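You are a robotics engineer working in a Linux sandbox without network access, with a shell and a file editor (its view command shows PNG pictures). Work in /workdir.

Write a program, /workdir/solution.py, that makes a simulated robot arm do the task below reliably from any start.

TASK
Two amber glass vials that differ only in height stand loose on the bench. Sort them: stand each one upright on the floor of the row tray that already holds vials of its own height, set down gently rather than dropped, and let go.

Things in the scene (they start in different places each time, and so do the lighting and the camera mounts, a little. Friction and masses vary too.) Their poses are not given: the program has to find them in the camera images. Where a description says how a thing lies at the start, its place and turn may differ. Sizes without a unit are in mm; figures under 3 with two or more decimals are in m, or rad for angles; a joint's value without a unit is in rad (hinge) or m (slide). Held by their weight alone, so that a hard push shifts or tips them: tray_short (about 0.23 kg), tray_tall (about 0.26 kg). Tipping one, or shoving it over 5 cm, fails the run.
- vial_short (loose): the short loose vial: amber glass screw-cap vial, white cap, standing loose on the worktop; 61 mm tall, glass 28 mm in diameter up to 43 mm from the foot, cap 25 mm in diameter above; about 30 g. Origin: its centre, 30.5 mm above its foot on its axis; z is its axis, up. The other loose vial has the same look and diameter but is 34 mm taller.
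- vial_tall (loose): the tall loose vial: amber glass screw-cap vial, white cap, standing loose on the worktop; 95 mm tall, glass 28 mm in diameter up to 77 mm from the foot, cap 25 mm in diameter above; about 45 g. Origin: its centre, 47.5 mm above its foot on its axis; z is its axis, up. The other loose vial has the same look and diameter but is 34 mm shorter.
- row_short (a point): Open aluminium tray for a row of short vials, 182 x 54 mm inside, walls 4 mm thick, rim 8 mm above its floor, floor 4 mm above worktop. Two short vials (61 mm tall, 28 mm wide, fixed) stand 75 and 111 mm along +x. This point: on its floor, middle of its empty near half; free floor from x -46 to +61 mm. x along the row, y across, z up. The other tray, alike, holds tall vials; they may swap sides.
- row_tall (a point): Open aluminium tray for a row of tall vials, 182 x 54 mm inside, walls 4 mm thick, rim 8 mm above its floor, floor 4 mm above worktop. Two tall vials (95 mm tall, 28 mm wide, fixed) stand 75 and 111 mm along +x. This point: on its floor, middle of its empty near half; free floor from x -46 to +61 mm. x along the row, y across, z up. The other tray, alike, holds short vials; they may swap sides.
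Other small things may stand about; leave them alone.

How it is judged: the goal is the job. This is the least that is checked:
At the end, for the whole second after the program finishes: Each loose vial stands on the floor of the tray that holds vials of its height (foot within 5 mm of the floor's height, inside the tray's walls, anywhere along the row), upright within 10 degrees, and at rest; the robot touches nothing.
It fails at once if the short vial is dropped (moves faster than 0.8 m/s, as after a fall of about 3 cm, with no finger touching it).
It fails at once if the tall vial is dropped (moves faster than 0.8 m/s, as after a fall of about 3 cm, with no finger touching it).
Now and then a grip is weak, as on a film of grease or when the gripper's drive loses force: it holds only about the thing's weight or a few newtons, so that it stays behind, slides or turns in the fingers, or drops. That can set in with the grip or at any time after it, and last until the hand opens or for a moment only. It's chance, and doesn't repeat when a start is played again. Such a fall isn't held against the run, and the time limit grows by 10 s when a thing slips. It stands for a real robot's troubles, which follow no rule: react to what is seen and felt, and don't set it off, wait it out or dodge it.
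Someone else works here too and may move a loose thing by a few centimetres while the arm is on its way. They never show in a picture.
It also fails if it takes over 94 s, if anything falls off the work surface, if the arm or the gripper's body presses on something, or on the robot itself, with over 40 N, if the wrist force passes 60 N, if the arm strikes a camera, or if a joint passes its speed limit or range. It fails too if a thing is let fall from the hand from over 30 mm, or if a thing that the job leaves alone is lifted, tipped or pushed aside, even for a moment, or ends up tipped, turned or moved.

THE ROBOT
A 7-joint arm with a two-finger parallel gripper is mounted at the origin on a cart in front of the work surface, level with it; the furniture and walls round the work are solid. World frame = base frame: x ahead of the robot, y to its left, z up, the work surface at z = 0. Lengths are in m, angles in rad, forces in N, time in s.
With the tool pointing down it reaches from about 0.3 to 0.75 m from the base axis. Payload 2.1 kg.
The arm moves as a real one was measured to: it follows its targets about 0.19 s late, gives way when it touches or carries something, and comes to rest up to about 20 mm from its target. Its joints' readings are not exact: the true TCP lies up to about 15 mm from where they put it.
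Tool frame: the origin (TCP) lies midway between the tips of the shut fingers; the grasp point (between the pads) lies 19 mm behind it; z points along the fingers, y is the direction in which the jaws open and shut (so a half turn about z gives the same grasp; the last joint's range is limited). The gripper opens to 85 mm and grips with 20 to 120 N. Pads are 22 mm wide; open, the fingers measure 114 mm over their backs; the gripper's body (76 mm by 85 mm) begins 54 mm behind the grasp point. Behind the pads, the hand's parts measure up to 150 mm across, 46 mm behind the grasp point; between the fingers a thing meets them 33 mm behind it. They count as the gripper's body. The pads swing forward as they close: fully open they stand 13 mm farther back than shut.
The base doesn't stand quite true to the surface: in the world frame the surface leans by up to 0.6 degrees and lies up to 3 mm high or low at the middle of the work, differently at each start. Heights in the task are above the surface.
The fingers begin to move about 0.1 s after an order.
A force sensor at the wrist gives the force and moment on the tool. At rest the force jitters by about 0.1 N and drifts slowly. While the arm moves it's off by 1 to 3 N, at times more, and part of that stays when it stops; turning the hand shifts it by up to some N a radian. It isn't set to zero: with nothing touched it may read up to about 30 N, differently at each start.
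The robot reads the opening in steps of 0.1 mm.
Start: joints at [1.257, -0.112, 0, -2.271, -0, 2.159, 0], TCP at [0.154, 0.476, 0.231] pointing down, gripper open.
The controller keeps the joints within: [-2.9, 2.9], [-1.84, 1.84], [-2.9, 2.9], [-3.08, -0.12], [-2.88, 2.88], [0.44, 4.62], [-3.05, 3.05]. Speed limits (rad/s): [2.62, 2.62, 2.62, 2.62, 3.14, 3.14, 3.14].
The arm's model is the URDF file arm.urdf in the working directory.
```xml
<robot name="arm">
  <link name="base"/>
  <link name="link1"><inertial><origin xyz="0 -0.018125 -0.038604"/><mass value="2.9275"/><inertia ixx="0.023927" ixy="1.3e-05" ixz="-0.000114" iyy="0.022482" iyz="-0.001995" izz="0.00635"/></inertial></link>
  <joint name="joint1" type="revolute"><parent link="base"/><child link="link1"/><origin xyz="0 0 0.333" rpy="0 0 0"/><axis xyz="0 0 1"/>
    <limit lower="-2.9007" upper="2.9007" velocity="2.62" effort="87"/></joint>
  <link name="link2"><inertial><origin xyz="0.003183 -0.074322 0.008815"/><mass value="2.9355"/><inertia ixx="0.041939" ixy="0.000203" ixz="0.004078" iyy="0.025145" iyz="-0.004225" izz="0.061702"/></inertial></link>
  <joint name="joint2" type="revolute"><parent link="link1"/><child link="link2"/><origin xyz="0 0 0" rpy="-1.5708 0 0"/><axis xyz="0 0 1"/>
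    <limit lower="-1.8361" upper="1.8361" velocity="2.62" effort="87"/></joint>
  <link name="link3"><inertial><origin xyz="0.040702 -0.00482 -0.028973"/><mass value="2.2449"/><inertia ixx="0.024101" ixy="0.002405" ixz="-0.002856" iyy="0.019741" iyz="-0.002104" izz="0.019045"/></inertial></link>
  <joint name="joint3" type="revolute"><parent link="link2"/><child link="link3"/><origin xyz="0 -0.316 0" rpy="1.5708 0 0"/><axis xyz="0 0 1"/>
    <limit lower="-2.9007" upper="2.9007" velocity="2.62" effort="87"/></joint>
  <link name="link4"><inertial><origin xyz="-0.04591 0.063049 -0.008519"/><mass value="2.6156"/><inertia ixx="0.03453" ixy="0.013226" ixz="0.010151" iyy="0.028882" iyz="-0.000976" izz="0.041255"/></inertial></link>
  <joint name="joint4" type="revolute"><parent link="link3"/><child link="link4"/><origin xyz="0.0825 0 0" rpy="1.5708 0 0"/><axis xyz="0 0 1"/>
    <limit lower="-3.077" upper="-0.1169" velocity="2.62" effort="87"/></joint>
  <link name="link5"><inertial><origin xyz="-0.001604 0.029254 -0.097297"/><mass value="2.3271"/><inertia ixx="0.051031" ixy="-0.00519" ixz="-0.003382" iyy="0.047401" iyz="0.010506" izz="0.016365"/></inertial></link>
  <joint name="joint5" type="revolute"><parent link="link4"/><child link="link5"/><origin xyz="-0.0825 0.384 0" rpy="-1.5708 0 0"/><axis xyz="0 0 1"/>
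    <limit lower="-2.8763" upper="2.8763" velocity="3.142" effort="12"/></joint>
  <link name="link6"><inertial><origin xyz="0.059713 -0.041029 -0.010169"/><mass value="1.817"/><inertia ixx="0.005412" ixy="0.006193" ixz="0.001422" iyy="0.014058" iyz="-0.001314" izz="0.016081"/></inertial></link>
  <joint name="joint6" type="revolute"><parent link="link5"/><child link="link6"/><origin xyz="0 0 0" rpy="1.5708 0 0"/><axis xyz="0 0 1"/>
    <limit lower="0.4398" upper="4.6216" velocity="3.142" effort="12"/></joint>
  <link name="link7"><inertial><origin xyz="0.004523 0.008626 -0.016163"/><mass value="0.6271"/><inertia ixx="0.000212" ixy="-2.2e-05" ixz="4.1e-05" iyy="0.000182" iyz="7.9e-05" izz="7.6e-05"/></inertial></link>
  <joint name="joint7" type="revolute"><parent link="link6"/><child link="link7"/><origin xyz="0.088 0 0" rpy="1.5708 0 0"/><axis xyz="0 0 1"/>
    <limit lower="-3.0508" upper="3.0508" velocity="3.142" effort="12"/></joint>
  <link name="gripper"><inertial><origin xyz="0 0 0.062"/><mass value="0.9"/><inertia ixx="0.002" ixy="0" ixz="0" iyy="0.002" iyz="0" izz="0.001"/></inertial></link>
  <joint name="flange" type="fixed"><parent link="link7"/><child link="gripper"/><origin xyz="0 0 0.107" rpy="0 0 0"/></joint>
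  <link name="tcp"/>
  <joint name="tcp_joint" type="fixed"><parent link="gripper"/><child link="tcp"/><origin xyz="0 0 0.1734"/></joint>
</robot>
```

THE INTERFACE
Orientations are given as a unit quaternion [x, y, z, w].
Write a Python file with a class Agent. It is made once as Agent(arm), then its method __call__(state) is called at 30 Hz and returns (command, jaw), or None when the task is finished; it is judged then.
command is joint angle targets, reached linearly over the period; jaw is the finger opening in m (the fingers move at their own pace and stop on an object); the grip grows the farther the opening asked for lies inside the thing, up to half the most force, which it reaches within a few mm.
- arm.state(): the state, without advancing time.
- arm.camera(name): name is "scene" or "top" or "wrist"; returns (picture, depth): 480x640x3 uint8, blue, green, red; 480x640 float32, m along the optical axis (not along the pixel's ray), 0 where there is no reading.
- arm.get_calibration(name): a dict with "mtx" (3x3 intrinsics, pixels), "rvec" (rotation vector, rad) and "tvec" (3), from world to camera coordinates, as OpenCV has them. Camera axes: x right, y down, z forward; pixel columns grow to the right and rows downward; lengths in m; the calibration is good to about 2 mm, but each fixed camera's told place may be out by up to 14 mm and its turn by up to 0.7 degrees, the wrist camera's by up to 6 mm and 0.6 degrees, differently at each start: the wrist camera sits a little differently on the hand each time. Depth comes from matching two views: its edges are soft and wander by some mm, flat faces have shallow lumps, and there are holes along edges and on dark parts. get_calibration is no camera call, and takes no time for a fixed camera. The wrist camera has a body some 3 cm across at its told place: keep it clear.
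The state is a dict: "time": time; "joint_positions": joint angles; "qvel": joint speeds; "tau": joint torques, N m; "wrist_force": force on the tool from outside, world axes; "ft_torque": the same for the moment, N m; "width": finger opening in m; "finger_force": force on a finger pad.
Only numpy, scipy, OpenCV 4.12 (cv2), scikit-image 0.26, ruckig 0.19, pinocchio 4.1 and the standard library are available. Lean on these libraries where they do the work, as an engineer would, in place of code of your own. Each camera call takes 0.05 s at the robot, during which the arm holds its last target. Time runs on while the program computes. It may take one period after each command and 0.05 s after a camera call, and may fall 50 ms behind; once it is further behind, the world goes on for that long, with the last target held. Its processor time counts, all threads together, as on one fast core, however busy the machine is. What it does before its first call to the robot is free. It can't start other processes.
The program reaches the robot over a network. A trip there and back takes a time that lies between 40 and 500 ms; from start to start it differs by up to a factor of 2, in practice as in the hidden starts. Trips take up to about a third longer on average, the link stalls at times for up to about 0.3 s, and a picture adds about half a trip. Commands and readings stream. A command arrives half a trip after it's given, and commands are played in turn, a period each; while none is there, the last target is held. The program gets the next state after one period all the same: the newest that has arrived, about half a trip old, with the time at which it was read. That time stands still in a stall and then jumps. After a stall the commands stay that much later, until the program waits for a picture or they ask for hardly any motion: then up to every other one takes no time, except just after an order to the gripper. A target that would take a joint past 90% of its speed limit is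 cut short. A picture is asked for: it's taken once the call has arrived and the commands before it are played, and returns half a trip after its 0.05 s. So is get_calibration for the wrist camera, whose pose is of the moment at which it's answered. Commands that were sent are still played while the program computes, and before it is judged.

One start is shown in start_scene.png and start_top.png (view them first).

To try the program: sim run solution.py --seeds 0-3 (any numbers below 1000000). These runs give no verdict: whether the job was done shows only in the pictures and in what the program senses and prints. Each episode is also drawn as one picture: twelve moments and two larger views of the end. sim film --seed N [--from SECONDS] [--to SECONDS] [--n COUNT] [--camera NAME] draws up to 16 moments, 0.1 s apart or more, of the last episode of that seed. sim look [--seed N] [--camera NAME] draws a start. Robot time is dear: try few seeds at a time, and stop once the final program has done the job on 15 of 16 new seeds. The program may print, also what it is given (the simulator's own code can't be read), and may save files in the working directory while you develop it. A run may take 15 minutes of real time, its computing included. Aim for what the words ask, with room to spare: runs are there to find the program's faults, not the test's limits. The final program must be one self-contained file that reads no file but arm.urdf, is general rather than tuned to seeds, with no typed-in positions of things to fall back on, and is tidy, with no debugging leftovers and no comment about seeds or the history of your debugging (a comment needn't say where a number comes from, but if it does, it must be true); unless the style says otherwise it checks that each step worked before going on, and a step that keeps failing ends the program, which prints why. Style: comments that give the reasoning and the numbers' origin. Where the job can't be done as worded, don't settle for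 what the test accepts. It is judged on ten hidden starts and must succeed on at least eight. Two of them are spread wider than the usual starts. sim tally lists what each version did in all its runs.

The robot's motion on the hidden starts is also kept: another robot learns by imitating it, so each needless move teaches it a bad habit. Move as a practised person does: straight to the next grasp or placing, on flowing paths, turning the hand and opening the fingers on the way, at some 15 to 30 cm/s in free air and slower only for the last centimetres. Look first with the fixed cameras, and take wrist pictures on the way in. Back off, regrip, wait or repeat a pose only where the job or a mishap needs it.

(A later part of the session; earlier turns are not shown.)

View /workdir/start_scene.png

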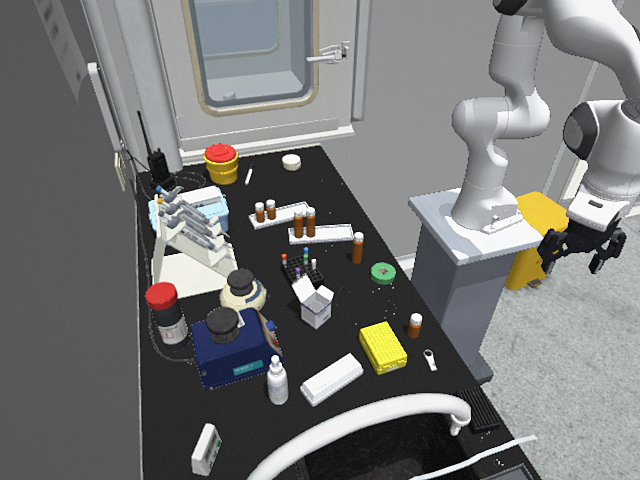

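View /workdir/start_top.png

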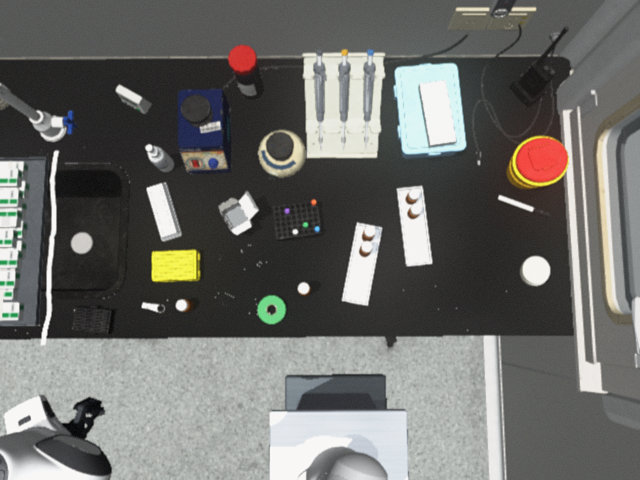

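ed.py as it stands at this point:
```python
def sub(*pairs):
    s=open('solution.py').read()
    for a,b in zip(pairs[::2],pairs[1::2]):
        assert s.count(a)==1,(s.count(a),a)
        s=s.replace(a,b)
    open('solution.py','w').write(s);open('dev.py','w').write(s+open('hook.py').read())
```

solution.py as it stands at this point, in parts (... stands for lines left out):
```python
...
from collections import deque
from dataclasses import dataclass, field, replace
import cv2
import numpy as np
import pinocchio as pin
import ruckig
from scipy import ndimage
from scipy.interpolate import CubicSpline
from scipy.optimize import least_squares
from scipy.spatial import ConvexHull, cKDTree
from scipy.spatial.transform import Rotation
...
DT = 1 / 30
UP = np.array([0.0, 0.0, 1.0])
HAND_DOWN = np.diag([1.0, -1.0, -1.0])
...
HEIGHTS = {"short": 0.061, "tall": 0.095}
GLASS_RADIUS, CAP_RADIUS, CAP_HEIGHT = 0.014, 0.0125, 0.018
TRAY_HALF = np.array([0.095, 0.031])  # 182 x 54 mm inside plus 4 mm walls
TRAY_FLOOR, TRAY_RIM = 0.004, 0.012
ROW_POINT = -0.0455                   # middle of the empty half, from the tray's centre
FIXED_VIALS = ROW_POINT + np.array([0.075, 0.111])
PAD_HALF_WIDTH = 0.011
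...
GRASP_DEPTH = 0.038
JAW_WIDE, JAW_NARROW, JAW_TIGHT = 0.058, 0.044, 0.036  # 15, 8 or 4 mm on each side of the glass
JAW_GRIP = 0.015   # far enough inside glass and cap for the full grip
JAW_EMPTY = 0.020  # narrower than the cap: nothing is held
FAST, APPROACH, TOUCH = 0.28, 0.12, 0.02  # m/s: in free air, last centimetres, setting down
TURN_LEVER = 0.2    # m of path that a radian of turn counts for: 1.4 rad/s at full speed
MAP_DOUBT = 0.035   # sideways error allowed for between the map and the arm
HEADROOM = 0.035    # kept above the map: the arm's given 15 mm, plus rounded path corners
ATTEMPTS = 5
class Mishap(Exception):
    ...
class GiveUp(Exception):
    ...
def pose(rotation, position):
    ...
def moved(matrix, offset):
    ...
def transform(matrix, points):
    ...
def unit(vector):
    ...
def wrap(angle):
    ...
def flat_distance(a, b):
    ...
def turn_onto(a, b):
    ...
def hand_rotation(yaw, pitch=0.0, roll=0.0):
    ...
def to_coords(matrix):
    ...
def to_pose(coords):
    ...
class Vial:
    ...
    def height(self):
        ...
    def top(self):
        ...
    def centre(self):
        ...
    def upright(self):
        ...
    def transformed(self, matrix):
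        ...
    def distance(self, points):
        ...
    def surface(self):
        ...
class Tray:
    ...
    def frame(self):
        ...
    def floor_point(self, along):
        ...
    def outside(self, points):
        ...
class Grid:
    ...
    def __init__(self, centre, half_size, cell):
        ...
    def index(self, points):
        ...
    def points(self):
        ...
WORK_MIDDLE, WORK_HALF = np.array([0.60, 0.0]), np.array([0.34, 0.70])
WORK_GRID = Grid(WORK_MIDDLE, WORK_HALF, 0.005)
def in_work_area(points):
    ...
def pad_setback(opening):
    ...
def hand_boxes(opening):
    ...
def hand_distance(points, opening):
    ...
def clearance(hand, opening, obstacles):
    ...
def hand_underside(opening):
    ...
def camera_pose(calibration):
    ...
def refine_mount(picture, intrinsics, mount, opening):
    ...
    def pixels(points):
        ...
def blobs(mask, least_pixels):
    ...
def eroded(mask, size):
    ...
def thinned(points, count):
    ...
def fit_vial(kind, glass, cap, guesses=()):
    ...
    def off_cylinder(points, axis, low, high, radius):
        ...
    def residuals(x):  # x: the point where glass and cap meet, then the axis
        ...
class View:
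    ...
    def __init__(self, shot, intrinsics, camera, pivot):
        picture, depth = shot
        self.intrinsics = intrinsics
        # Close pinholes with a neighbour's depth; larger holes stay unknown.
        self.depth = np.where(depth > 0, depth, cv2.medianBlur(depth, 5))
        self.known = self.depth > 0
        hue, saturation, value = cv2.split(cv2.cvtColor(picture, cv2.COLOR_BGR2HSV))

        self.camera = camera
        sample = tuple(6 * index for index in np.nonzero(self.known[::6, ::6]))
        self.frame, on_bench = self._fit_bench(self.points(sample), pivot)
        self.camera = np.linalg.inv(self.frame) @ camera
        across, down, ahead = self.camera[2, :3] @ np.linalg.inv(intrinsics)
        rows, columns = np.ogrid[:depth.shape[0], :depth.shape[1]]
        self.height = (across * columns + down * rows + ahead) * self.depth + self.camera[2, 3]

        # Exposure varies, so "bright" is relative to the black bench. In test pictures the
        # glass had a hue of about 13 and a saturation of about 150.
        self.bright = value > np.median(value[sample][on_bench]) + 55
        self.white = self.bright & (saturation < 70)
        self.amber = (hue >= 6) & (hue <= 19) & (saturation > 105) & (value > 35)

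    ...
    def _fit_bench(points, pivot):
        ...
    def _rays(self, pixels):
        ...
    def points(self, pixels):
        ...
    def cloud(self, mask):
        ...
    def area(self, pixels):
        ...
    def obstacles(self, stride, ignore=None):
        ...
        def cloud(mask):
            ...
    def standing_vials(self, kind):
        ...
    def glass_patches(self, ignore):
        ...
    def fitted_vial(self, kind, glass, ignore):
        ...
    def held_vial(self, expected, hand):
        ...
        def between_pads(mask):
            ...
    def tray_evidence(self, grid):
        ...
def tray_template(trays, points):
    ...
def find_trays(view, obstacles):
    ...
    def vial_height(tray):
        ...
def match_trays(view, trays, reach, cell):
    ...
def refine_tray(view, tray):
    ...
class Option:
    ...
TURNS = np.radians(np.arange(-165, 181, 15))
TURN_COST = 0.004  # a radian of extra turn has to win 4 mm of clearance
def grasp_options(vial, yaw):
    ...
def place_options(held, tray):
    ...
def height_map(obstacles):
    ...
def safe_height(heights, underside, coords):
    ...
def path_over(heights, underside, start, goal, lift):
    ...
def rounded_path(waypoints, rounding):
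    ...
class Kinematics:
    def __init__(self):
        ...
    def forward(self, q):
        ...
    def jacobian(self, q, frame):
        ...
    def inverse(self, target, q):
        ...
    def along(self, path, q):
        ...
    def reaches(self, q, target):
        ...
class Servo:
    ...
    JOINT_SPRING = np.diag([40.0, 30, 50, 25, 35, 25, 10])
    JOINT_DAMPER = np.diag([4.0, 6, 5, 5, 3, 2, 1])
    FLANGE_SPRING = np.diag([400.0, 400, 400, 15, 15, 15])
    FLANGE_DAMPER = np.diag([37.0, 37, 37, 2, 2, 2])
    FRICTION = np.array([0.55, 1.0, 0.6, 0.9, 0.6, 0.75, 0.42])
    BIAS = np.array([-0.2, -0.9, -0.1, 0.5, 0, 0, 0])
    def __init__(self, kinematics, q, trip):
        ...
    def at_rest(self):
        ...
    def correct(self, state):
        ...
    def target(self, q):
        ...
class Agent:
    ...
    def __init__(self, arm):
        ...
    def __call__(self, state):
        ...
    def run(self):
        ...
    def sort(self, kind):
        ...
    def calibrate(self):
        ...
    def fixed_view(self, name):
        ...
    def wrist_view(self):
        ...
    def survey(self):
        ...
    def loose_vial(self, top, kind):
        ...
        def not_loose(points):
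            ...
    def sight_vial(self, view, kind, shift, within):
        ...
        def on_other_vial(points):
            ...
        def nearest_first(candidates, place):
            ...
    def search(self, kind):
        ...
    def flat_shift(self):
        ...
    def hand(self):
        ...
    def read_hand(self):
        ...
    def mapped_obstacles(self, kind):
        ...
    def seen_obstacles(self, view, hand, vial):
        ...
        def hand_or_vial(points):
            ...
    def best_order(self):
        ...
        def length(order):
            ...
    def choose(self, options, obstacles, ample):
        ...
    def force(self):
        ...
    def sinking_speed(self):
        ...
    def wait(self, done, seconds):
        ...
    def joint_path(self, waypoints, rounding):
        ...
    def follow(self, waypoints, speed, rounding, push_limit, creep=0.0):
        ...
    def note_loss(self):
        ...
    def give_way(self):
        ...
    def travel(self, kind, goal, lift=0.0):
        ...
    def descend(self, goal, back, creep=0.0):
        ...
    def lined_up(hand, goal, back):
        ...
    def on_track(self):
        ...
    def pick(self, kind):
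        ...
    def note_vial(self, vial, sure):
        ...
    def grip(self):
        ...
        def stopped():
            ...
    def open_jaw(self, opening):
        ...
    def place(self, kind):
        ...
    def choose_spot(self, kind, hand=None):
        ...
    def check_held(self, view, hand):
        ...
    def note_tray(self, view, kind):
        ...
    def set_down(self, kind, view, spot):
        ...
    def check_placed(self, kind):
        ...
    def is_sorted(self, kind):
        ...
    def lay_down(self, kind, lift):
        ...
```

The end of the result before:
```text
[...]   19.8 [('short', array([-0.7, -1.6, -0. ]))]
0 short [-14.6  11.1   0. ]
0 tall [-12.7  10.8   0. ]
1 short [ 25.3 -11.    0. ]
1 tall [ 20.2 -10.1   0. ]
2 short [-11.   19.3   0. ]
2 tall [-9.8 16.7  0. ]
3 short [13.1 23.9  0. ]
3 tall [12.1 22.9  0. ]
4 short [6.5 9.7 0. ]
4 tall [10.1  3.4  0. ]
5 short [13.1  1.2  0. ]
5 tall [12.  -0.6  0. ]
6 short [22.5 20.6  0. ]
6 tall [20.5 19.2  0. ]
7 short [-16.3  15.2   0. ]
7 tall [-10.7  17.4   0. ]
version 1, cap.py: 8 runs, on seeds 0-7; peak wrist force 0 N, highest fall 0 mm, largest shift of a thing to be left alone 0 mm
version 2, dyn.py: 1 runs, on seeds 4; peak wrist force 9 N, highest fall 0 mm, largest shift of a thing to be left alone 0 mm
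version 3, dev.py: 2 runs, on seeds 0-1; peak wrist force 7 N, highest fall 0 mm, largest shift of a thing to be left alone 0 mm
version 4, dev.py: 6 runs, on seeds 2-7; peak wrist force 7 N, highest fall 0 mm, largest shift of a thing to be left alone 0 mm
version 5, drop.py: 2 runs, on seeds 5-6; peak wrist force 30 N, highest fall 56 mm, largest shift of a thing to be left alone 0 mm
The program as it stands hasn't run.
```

```bash
cd /workdir; cat > amb.py <<'E'
import pickle,glob,cv2,numpy as np,solution as S
K=S.Kinematics()
for f in sorted(glob.glob('data/r*.pkl')):
    d=pickle.load(open(f,'rb'));o=[]
    for n,r,st in d['shots'][1:9]:
        if n!='wrist' or st['width']<.04: continue
        h=K.forward(st['joint_positions']);v=S.View(r,d['cal']['wrist']['mtx'],h@d['mount'],h[:3,3])
        hsv=cv2.cvtColor(r[0],cv2.COLOR_BGR2HSV);px=np.nonzero(v.known);P=v.points(px)
        for k in S.HEIGHTS:
          for x in v.standing_vials(k):
            if S.flat_distance(x.foot,h[:3,3])<.04:
                m=(S.flat_distance(P,x.foot)<.016);g=m&(P[:,2]>.015)&(P[:,2]<x.top[2]-.025);c=m&(P[:,2]>x.top[2]-.014)
                o.append(f"g{np.median(hsv[px][g],0)} c{np.percentile(hsv[px][c][:,2],15):.0f}/{np.percentile(hsv[px][c][:,1],85):.0f} b{np.median(hsv[px][abs(P[:,2])<.002][:,2])}")
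    print(f,*o)
E
python3 amb.py; sim run drop.py --seeds 5-6
```

```text
data/r143448.pkl g[ 13. 187.  60.] c19/68 b36.0 g[ 13. 160.  67.] c16/85 b33.0 g[ 13. 178.  76.] c26/53 b45.0 g[ 13. 159.  74.] c20/70 b37.0
data/r326024.pkl g[ 13. 176.  77.] c28/38 b41.0 g[ 14. 155.  95.] c31/38 b45.0 g[ 13. 173.  83.] c30/38 b44.0 g[ 14. 155.  95.] c30/38 b45.0
data/r425441.pkl g[ 13. 173.  78.] c28/35 b57.0
data/r462529.pkl g[ 12. 164.  69.] c117/16 b40.0 g[ 11. 107.  89.] c24/46 b38.0 g[ 12. 152. 113.] c43/39 b70.0 g[ 11. 108.  87.] c22/51 b39.0
data/r472876.pkl g[ 13. 164. 105.] c44/39 b55.0 g[ 13. 141. 113.] c38/43 b49.0 g[ 13. 163. 113.] c47/38 b58.0 g[ 13. 143.  95.] c29/49 b37.0
data/r477491.pkl g[ 12. 168. 100.] c48/30 b54.0 g[ 13. 119. 106.] c30/33 b45.0 g[ 12. 157. 121.] c46/26 b66.0 g[ 13. 119. 104.] c30/33 b45.0
data/r515191.pkl g[ 13. 187.  69.] c108/12 b31.0 g[ 13. 161.  94.] c31/45 b48.0 g[ 13. 171. 102.] c41/36 b62.0 g[ 13. 165.  71.] c21/62 b35.0
data/r67429.pkl g[ 13. 175.  97.] c160/5 b56.0 g[ 13. 155. 121.] c172/6 b41.0
seed 5: ran (34.06 s, 0.27 s of it while the program computed)
  peaks (forces smoothed over 0.04 s; joint_speed as a share of its limit): {'wrist_N': 4.41, 'joint_speed': 0.42}
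  printed:
      [3.39] vial tall True [402.1 272.8   0.5] [  0.   0. 100.] vs map [10.6 -2.4  0.5] qvel 0.024
      [4.89] held top [ -0.6   0.3 -39.5] [  0.   -0.  -57.3] w 0.026106 f 59
    6.8 s, tall vial: it slipped out of the fingers.
      [10.63] choose None cpu 0.012
      [13.44] vial tall True [552.  260.5  13.6] [ 49.5 -86.9   0.6] vs map [ 11.6 -14.6 -33.6] qvel 0.009
      [13.44] choose (array([-60.4,  44.7,   0. ]), 0.058, 9) cpu 0.000
      [15.25] vial tall False [555.3 237.1   0. ] [  0.   0. 100.] vs map [-20.2  17.9  33.6] qvel 0.026
      [16.24] vial tall False [553.8 236.7   0. ] [  0.   0. 100.] vs map [-1.4 -0.4  0. ] qvel 0.014
      [16.77] vial tall False [554.  236.8   0. ] [  0.   0. 100.] vs map [0.2 0.  0. ] qvel 0.002
    16.8 s, tall vial: the wrist camera gets no clear view of it.
      [18.43] vial tall True [551.4 261.9  13.4] [ 48.9 -87.2   0.4] vs map [ 20.6 -16.3 -33.9] qvel 0.006
      [20.18] vial tall False [554.4 237.8   0. ] [  0.   0. 100.] vs map [-20.3  17.3  33.9] qvel 0.012
      [21.13] vial tall False [553.4 236.8   0. ] [  0.   0. 100.] vs map [-1.  -0.9  0. ] qvel 0.011
      [21.62] vial tall False [554.  236.6   0. ] [  0.   0. 100.] vs map [ 0.7 -0.2  0. ] qvel 0.002
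    21.6 s, tall vial: the wrist camera gets no clear view of it.
      [23.42] vial tall True [552.8 259.4  13.5] [ 48.4 -87.5   0.4] vs map [ 21.8 -18.7 -33.8] qvel 0.002
      [25.12] vial tall False [554.6 236.3   0. ] [  0.   0. 100.] vs map [-21.2  18.4  33.8] qvel 0.012
      [26.07] vial tall False [554.  236.5   0. ] [  0.   0. 100.] vs map [-0.6  0.3  0. ] qvel 0.015
      [26.60] vial tall False [554.3 236.6   0. ] [  0.   0. 100.] vs map [0.3 0.1 0. ] qvel 0.001
    26.6 s, tall vial: the wrist camera gets no clear view of it.
      [28.46] vial tall False [568.4 226.2   0. ] [  0.   0. 100.] vs map [ 14.1 -10.4   0. ] qvel 0.006
      [29.33] vial tall True [552.5 259.3  13.4] [ 48.5 -87.5   0.6] vs map [  7.1  -8.4 -33.8] qvel 0.008
      [29.33] choose (array([-61. ,  44.7,   0. ]), 0.058, 10) cpu 0.004
      [31.13] vial tall True [533.3 268.3  10.3] [ 59.4 -79.4  13.2] vs map [-14.1  12.9   2.8] qvel 0.003
      [31.13] choose (array([-53.2,   0. ,   0. ]), 0.058, 5) cpu 0.008
      [32.62] vial tall False [566.7 230.3   0. ] [  0.   0. 100.] vs map [ 5.3 -0.3 31. ] qvel 0.007
    32.6 s, tall vial: the wrist camera gets no clear view of it.
    Giving up: the tall vial is not in its tray after 5 attempts.
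      log 425441 trip 0.31
seed 6: ran (23.35 s, 0.31 s of it while the program computed)
  peaks (forces smoothed over 0.04 s; joint_speed as a share of its limit): {'wrist_N': 7.44, 'joint_speed': 0.72}
  printed:
      [3.62] vial short True [446.3 267.2   0.3] [  0.   0. 100.] vs map [16.5  4.9  0.3] qvel 0.027
      [5.17] held top [ -2.4   1.6 -39.5] [  0.1  -0.1 -57.3] w 0.026106 f 59
      [5.17] choose (array([-33.5,  -0.1,   0.1]), 0.044, 17) cpu 0.008
    7.0 s, short vial: it slipped out of the fingers.
      [9.58] vial short True [457.9 240.7  13.7] [41.9 90.8  0.2] vs map [ 16.1  34.7 -16.8] qvel 0.002
      [9.58] choose (array([65.2, 37.9,  0. ]), 0.058, 7) cpu 0.004
      [11.53] vial short True [460.3 239.   13.5] [40.5 91.4  0.5] vs map [ 1.9 -1.5 -0.1] qvel 0.007
      [11.53] choose (array([66.1, 37.7,  0. ]), 0.058, 7) cpu 0.004
      [13.07] held top [ 28.5  -1.8 -26.4] [ 45.3  -0.1 -35.1] w 0.025878 f 60
      [13.07] choose (array([ 56.4, -52.2,   0.2]), 0.044, 15) cpu 0.016
    14.6 s, short vial: the path leaves the arm's reach.
      [14.59] choose (array([ 56.4, -52.2,   0.2]), 0.044, 15) cpu 0.016
      [16.47] seen top [ 28.8  -0.1 -26.4] [ 45.3  -0.1 -35.1] f 60
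      [16.52] tray shift [ 2.8 -3.   5.1] d [-15.6  -6.4   0. ]
      [16.52] choose (array([ 56.5, -52.2,   0. ]), 0.044, 15) cpu 0.004
      [18.24] release err [-0.7  0.6 -2.8] F [-0.5  1.6  4.5]
      [19.86] placed short [-0.   1.6 -0.2]
    20.5 s, tall vial: the path leaves the arm's reach.
    20.9 s, tall vial: the path leaves the arm's reach.
    21.2 s, tall vial: the path leaves the arm's reach.
    21.5 s, tall vial: the path leaves the arm's reach.
    21.7 s, tall vial: the path leaves the arm's reach.
    Giving up: the tall vial is not in its tray after 5 attempts.
      log 67429 trip 0.21
seed 5 drawn, picture: /workdir/pics/film_21_5.png
seed 6 drawn, picture: /workdir/pics/film_21_6.png
2 run
```

```bash
cd /workdir; python3 - <<'E'
from ed import sub
sub("glass had a hue of about 13 and a saturation of about 150.","glass had a hue of about 13 and a saturation of 107 (in a tray's glare) to 187.",
"(saturation > 105)","(saturation > 82)")
E
cat dev.py inject.py > drop.py; grep -c joint_path drop.py; sim run drop.py --seeds 5-6
```

```text
2
seed 5: ran (30.71 s, 0.33 s of it while the program computed)
  peaks (forces smoothed over 0.04 s; joint_speed as a share of its limit): {'wrist_N': 5.37, 'joint_speed': 0.59}
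  printed:
      [3.36] vial tall True [402.7 272.    0.5] [  0.   0. 100.] vs map [11.2 -3.2  0.5] qvel 0.003
      [4.89] held top [ -0.2   0.8 -39.3] [  0.1  -0.  -57.3] w 0.026106 f 59
    6.8 s, tall vial: it slipped out of the fingers.
      [9.23] vial tall True [423.6 221.8  13.9] [98.8 15.4 -0.5] vs map [ 15.5  -0.4 -33.8] qvel 0.003
    9.2 s, tall vial: the path leaves the arm's reach.
      [9.23] choose (array([ 8.8, 38.3,  0. ]), 0.058, 22) cpu 0.012
      [10.83] vial tall True [422.6 217.4  13.8] [98.8 15.4 -0.2] vs map [-1.  -4.4  0. ] qvel 0.011
      [12.50] held top [ 38.8   0.4 -40.2] [ 40.9  -0.1 -40.2] w 0.025992 f 60
      [12.50] choose (array([  3.4, -45.5,   0.1]), 0.044, 54) cpu 0.008
    The vial's seat in the fingers is not clear to see; going by the grasp.
      [16.64] tray shift [ 0.7 -3.9  0.3] d [-6. -2.  0.]
      [16.64] choose (array([  3.4, -45.5,   0.1]), 0.044, 54) cpu 0.004
      [17.97] release err [ 3.5 -0.   1.7] F [-0.6  1.3  4.1]
      [19.37] vial tall True [ 440.1 -167.5    3.9] [  0.   0. 100.] vs map [ 4.  -0.6 -0.1] qvel 0.017
      [19.37] placed tall [ 4.   0.2 -0.1]
      [22.05] vial short True [610.3 -56.9   0.5] [  0.   0. 100.] vs map [10.4 -5.1  0.5] qvel 0.002
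      [23.57] held top [ -3.4   0.  -39.7] [  0.5  -0.  -57.3] w 0.026106 f 59
      [26.14] seen top [ -3.1  -0.3 -39.6] [  1.   -0.3 -57.3] f 59
      [26.14] tray shift [  4.8 -12.7   0.4] d [ 4.1 -8.8  0. ]
      [27.68] release err [ 2.2 -0.2 -0.8] F [-0.   1.6  4. ]
      [29.24] vial short True [ 453.8 -384.3    4. ] [  0.   0. 100.] vs map [ 2.4 -2.2  0. ] qvel 0.002
      [29.24] placed short [ 2.5 -2.   0. ]
    Both vials were seen standing in their trays.
      log 425441 trip 0.31
seed 6: ran (31.11 s, 0.25 s of it while the program computed)
  peaks (forces smoothed over 0.04 s; joint_speed as a share of its limit): {'wrist_N': 6.39, 'joint_speed': 0.54}
  printed:
      [3.60] vial short True [447.1 265.8   0.3] [  0.   0. 100.] vs map [17.4  3.5  0.3] qvel 0.001
      [5.13] held top [ -2.1   1.9 -39.6] [  0.1  -0.1 -57.3] w 0.026106 f 59
      [5.13] choose (array([-33.5,  -0.1,   0.1]), 0.044, 16) cpu 0.008
    7.0 s, short vial: it slipped out of the fingers.
      [9.13] vial short True [457.6 242.7  13.7] [38.7 92.2 -0.2] vs map [ 15.1  34.1 -16.9] qvel 0.006
      [9.13] choose (array([67.2, 38.1, -0. ]), 0.058, 5) cpu 0.004
      [11.13] vial short True [461.6 241.   13.6] [38.3 92.4 -0.2] vs map [ 3.9 -1.7 -0.1] qvel 0.002
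      [11.13] choose (array([67.5, 38.1, -0. ]), 0.058, 4) cpu 0.004
      [13.05] held top [ 27.3  -1.6 -19.5] [ 45.3  -0.1 -35.1] w 0.025422 f 59
      [13.05] choose (array([ 26.4, -52.2,   0.2]), 0.044, 15) cpu 0.008
      [16.77] seen top [ 25.1   0.  -18.2] [ 43.7   0.3 -37.1] f 60
      [16.77] tray shift [-1.6 -1.9  6.4] d [-12.  -4.   0.]
      [16.77] choose (array([ 26.5, -52.2,  -0. ]), 0.044, 17) cpu 0.003
      [18.27] release err [ 1.3 -1.5 -2.4] F [-1.   0.6  3.3]
      [19.86] vial short True [436.4 -63.2   3.8] [  0.   0. 100.] vs map [ 5.4 -1.1 -0.2] qvel 0.013
      [19.86] placed short [ 5.4 -0.8 -0.2]
      [22.81] vial tall True [440.1  24.3   0.4] [  0.   0. 100.] vs map [13.2 -0.9  0.4] qvel 0.008
      [24.38] held top [ -0.8   0.4 -40.6] [  0.1  -0.1 -57.3] w 0.02622 f 59
      [26.91] seen top [ -1.5   0.2 -40.5] [  0.2   0.6 -57.3] f 59
      [26.98] tray shift [ 0.4 -7.9  6.5] d [ 2. -6.  0.]
      [28.33] release err [ 0.9 -0.7 -0.1] F [-0.1  0.7  4.8]
      [29.73] vial tall True [ 438.4 -325.     4.3] [  0.   0. 100.] vs map [ 0.4 -1.9  0.3] qvel 0.003
      [29.73] placed tall [ 0.5 -1.9  0.3]
    Both vials were seen standing in their trays.
      log 67429 trip 0.21
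seed 5 drawn, picture: /workdir/pics/film_23_5.png
seed 6 drawn, picture: /workdir/pics/film_23_6.png
2 run
```

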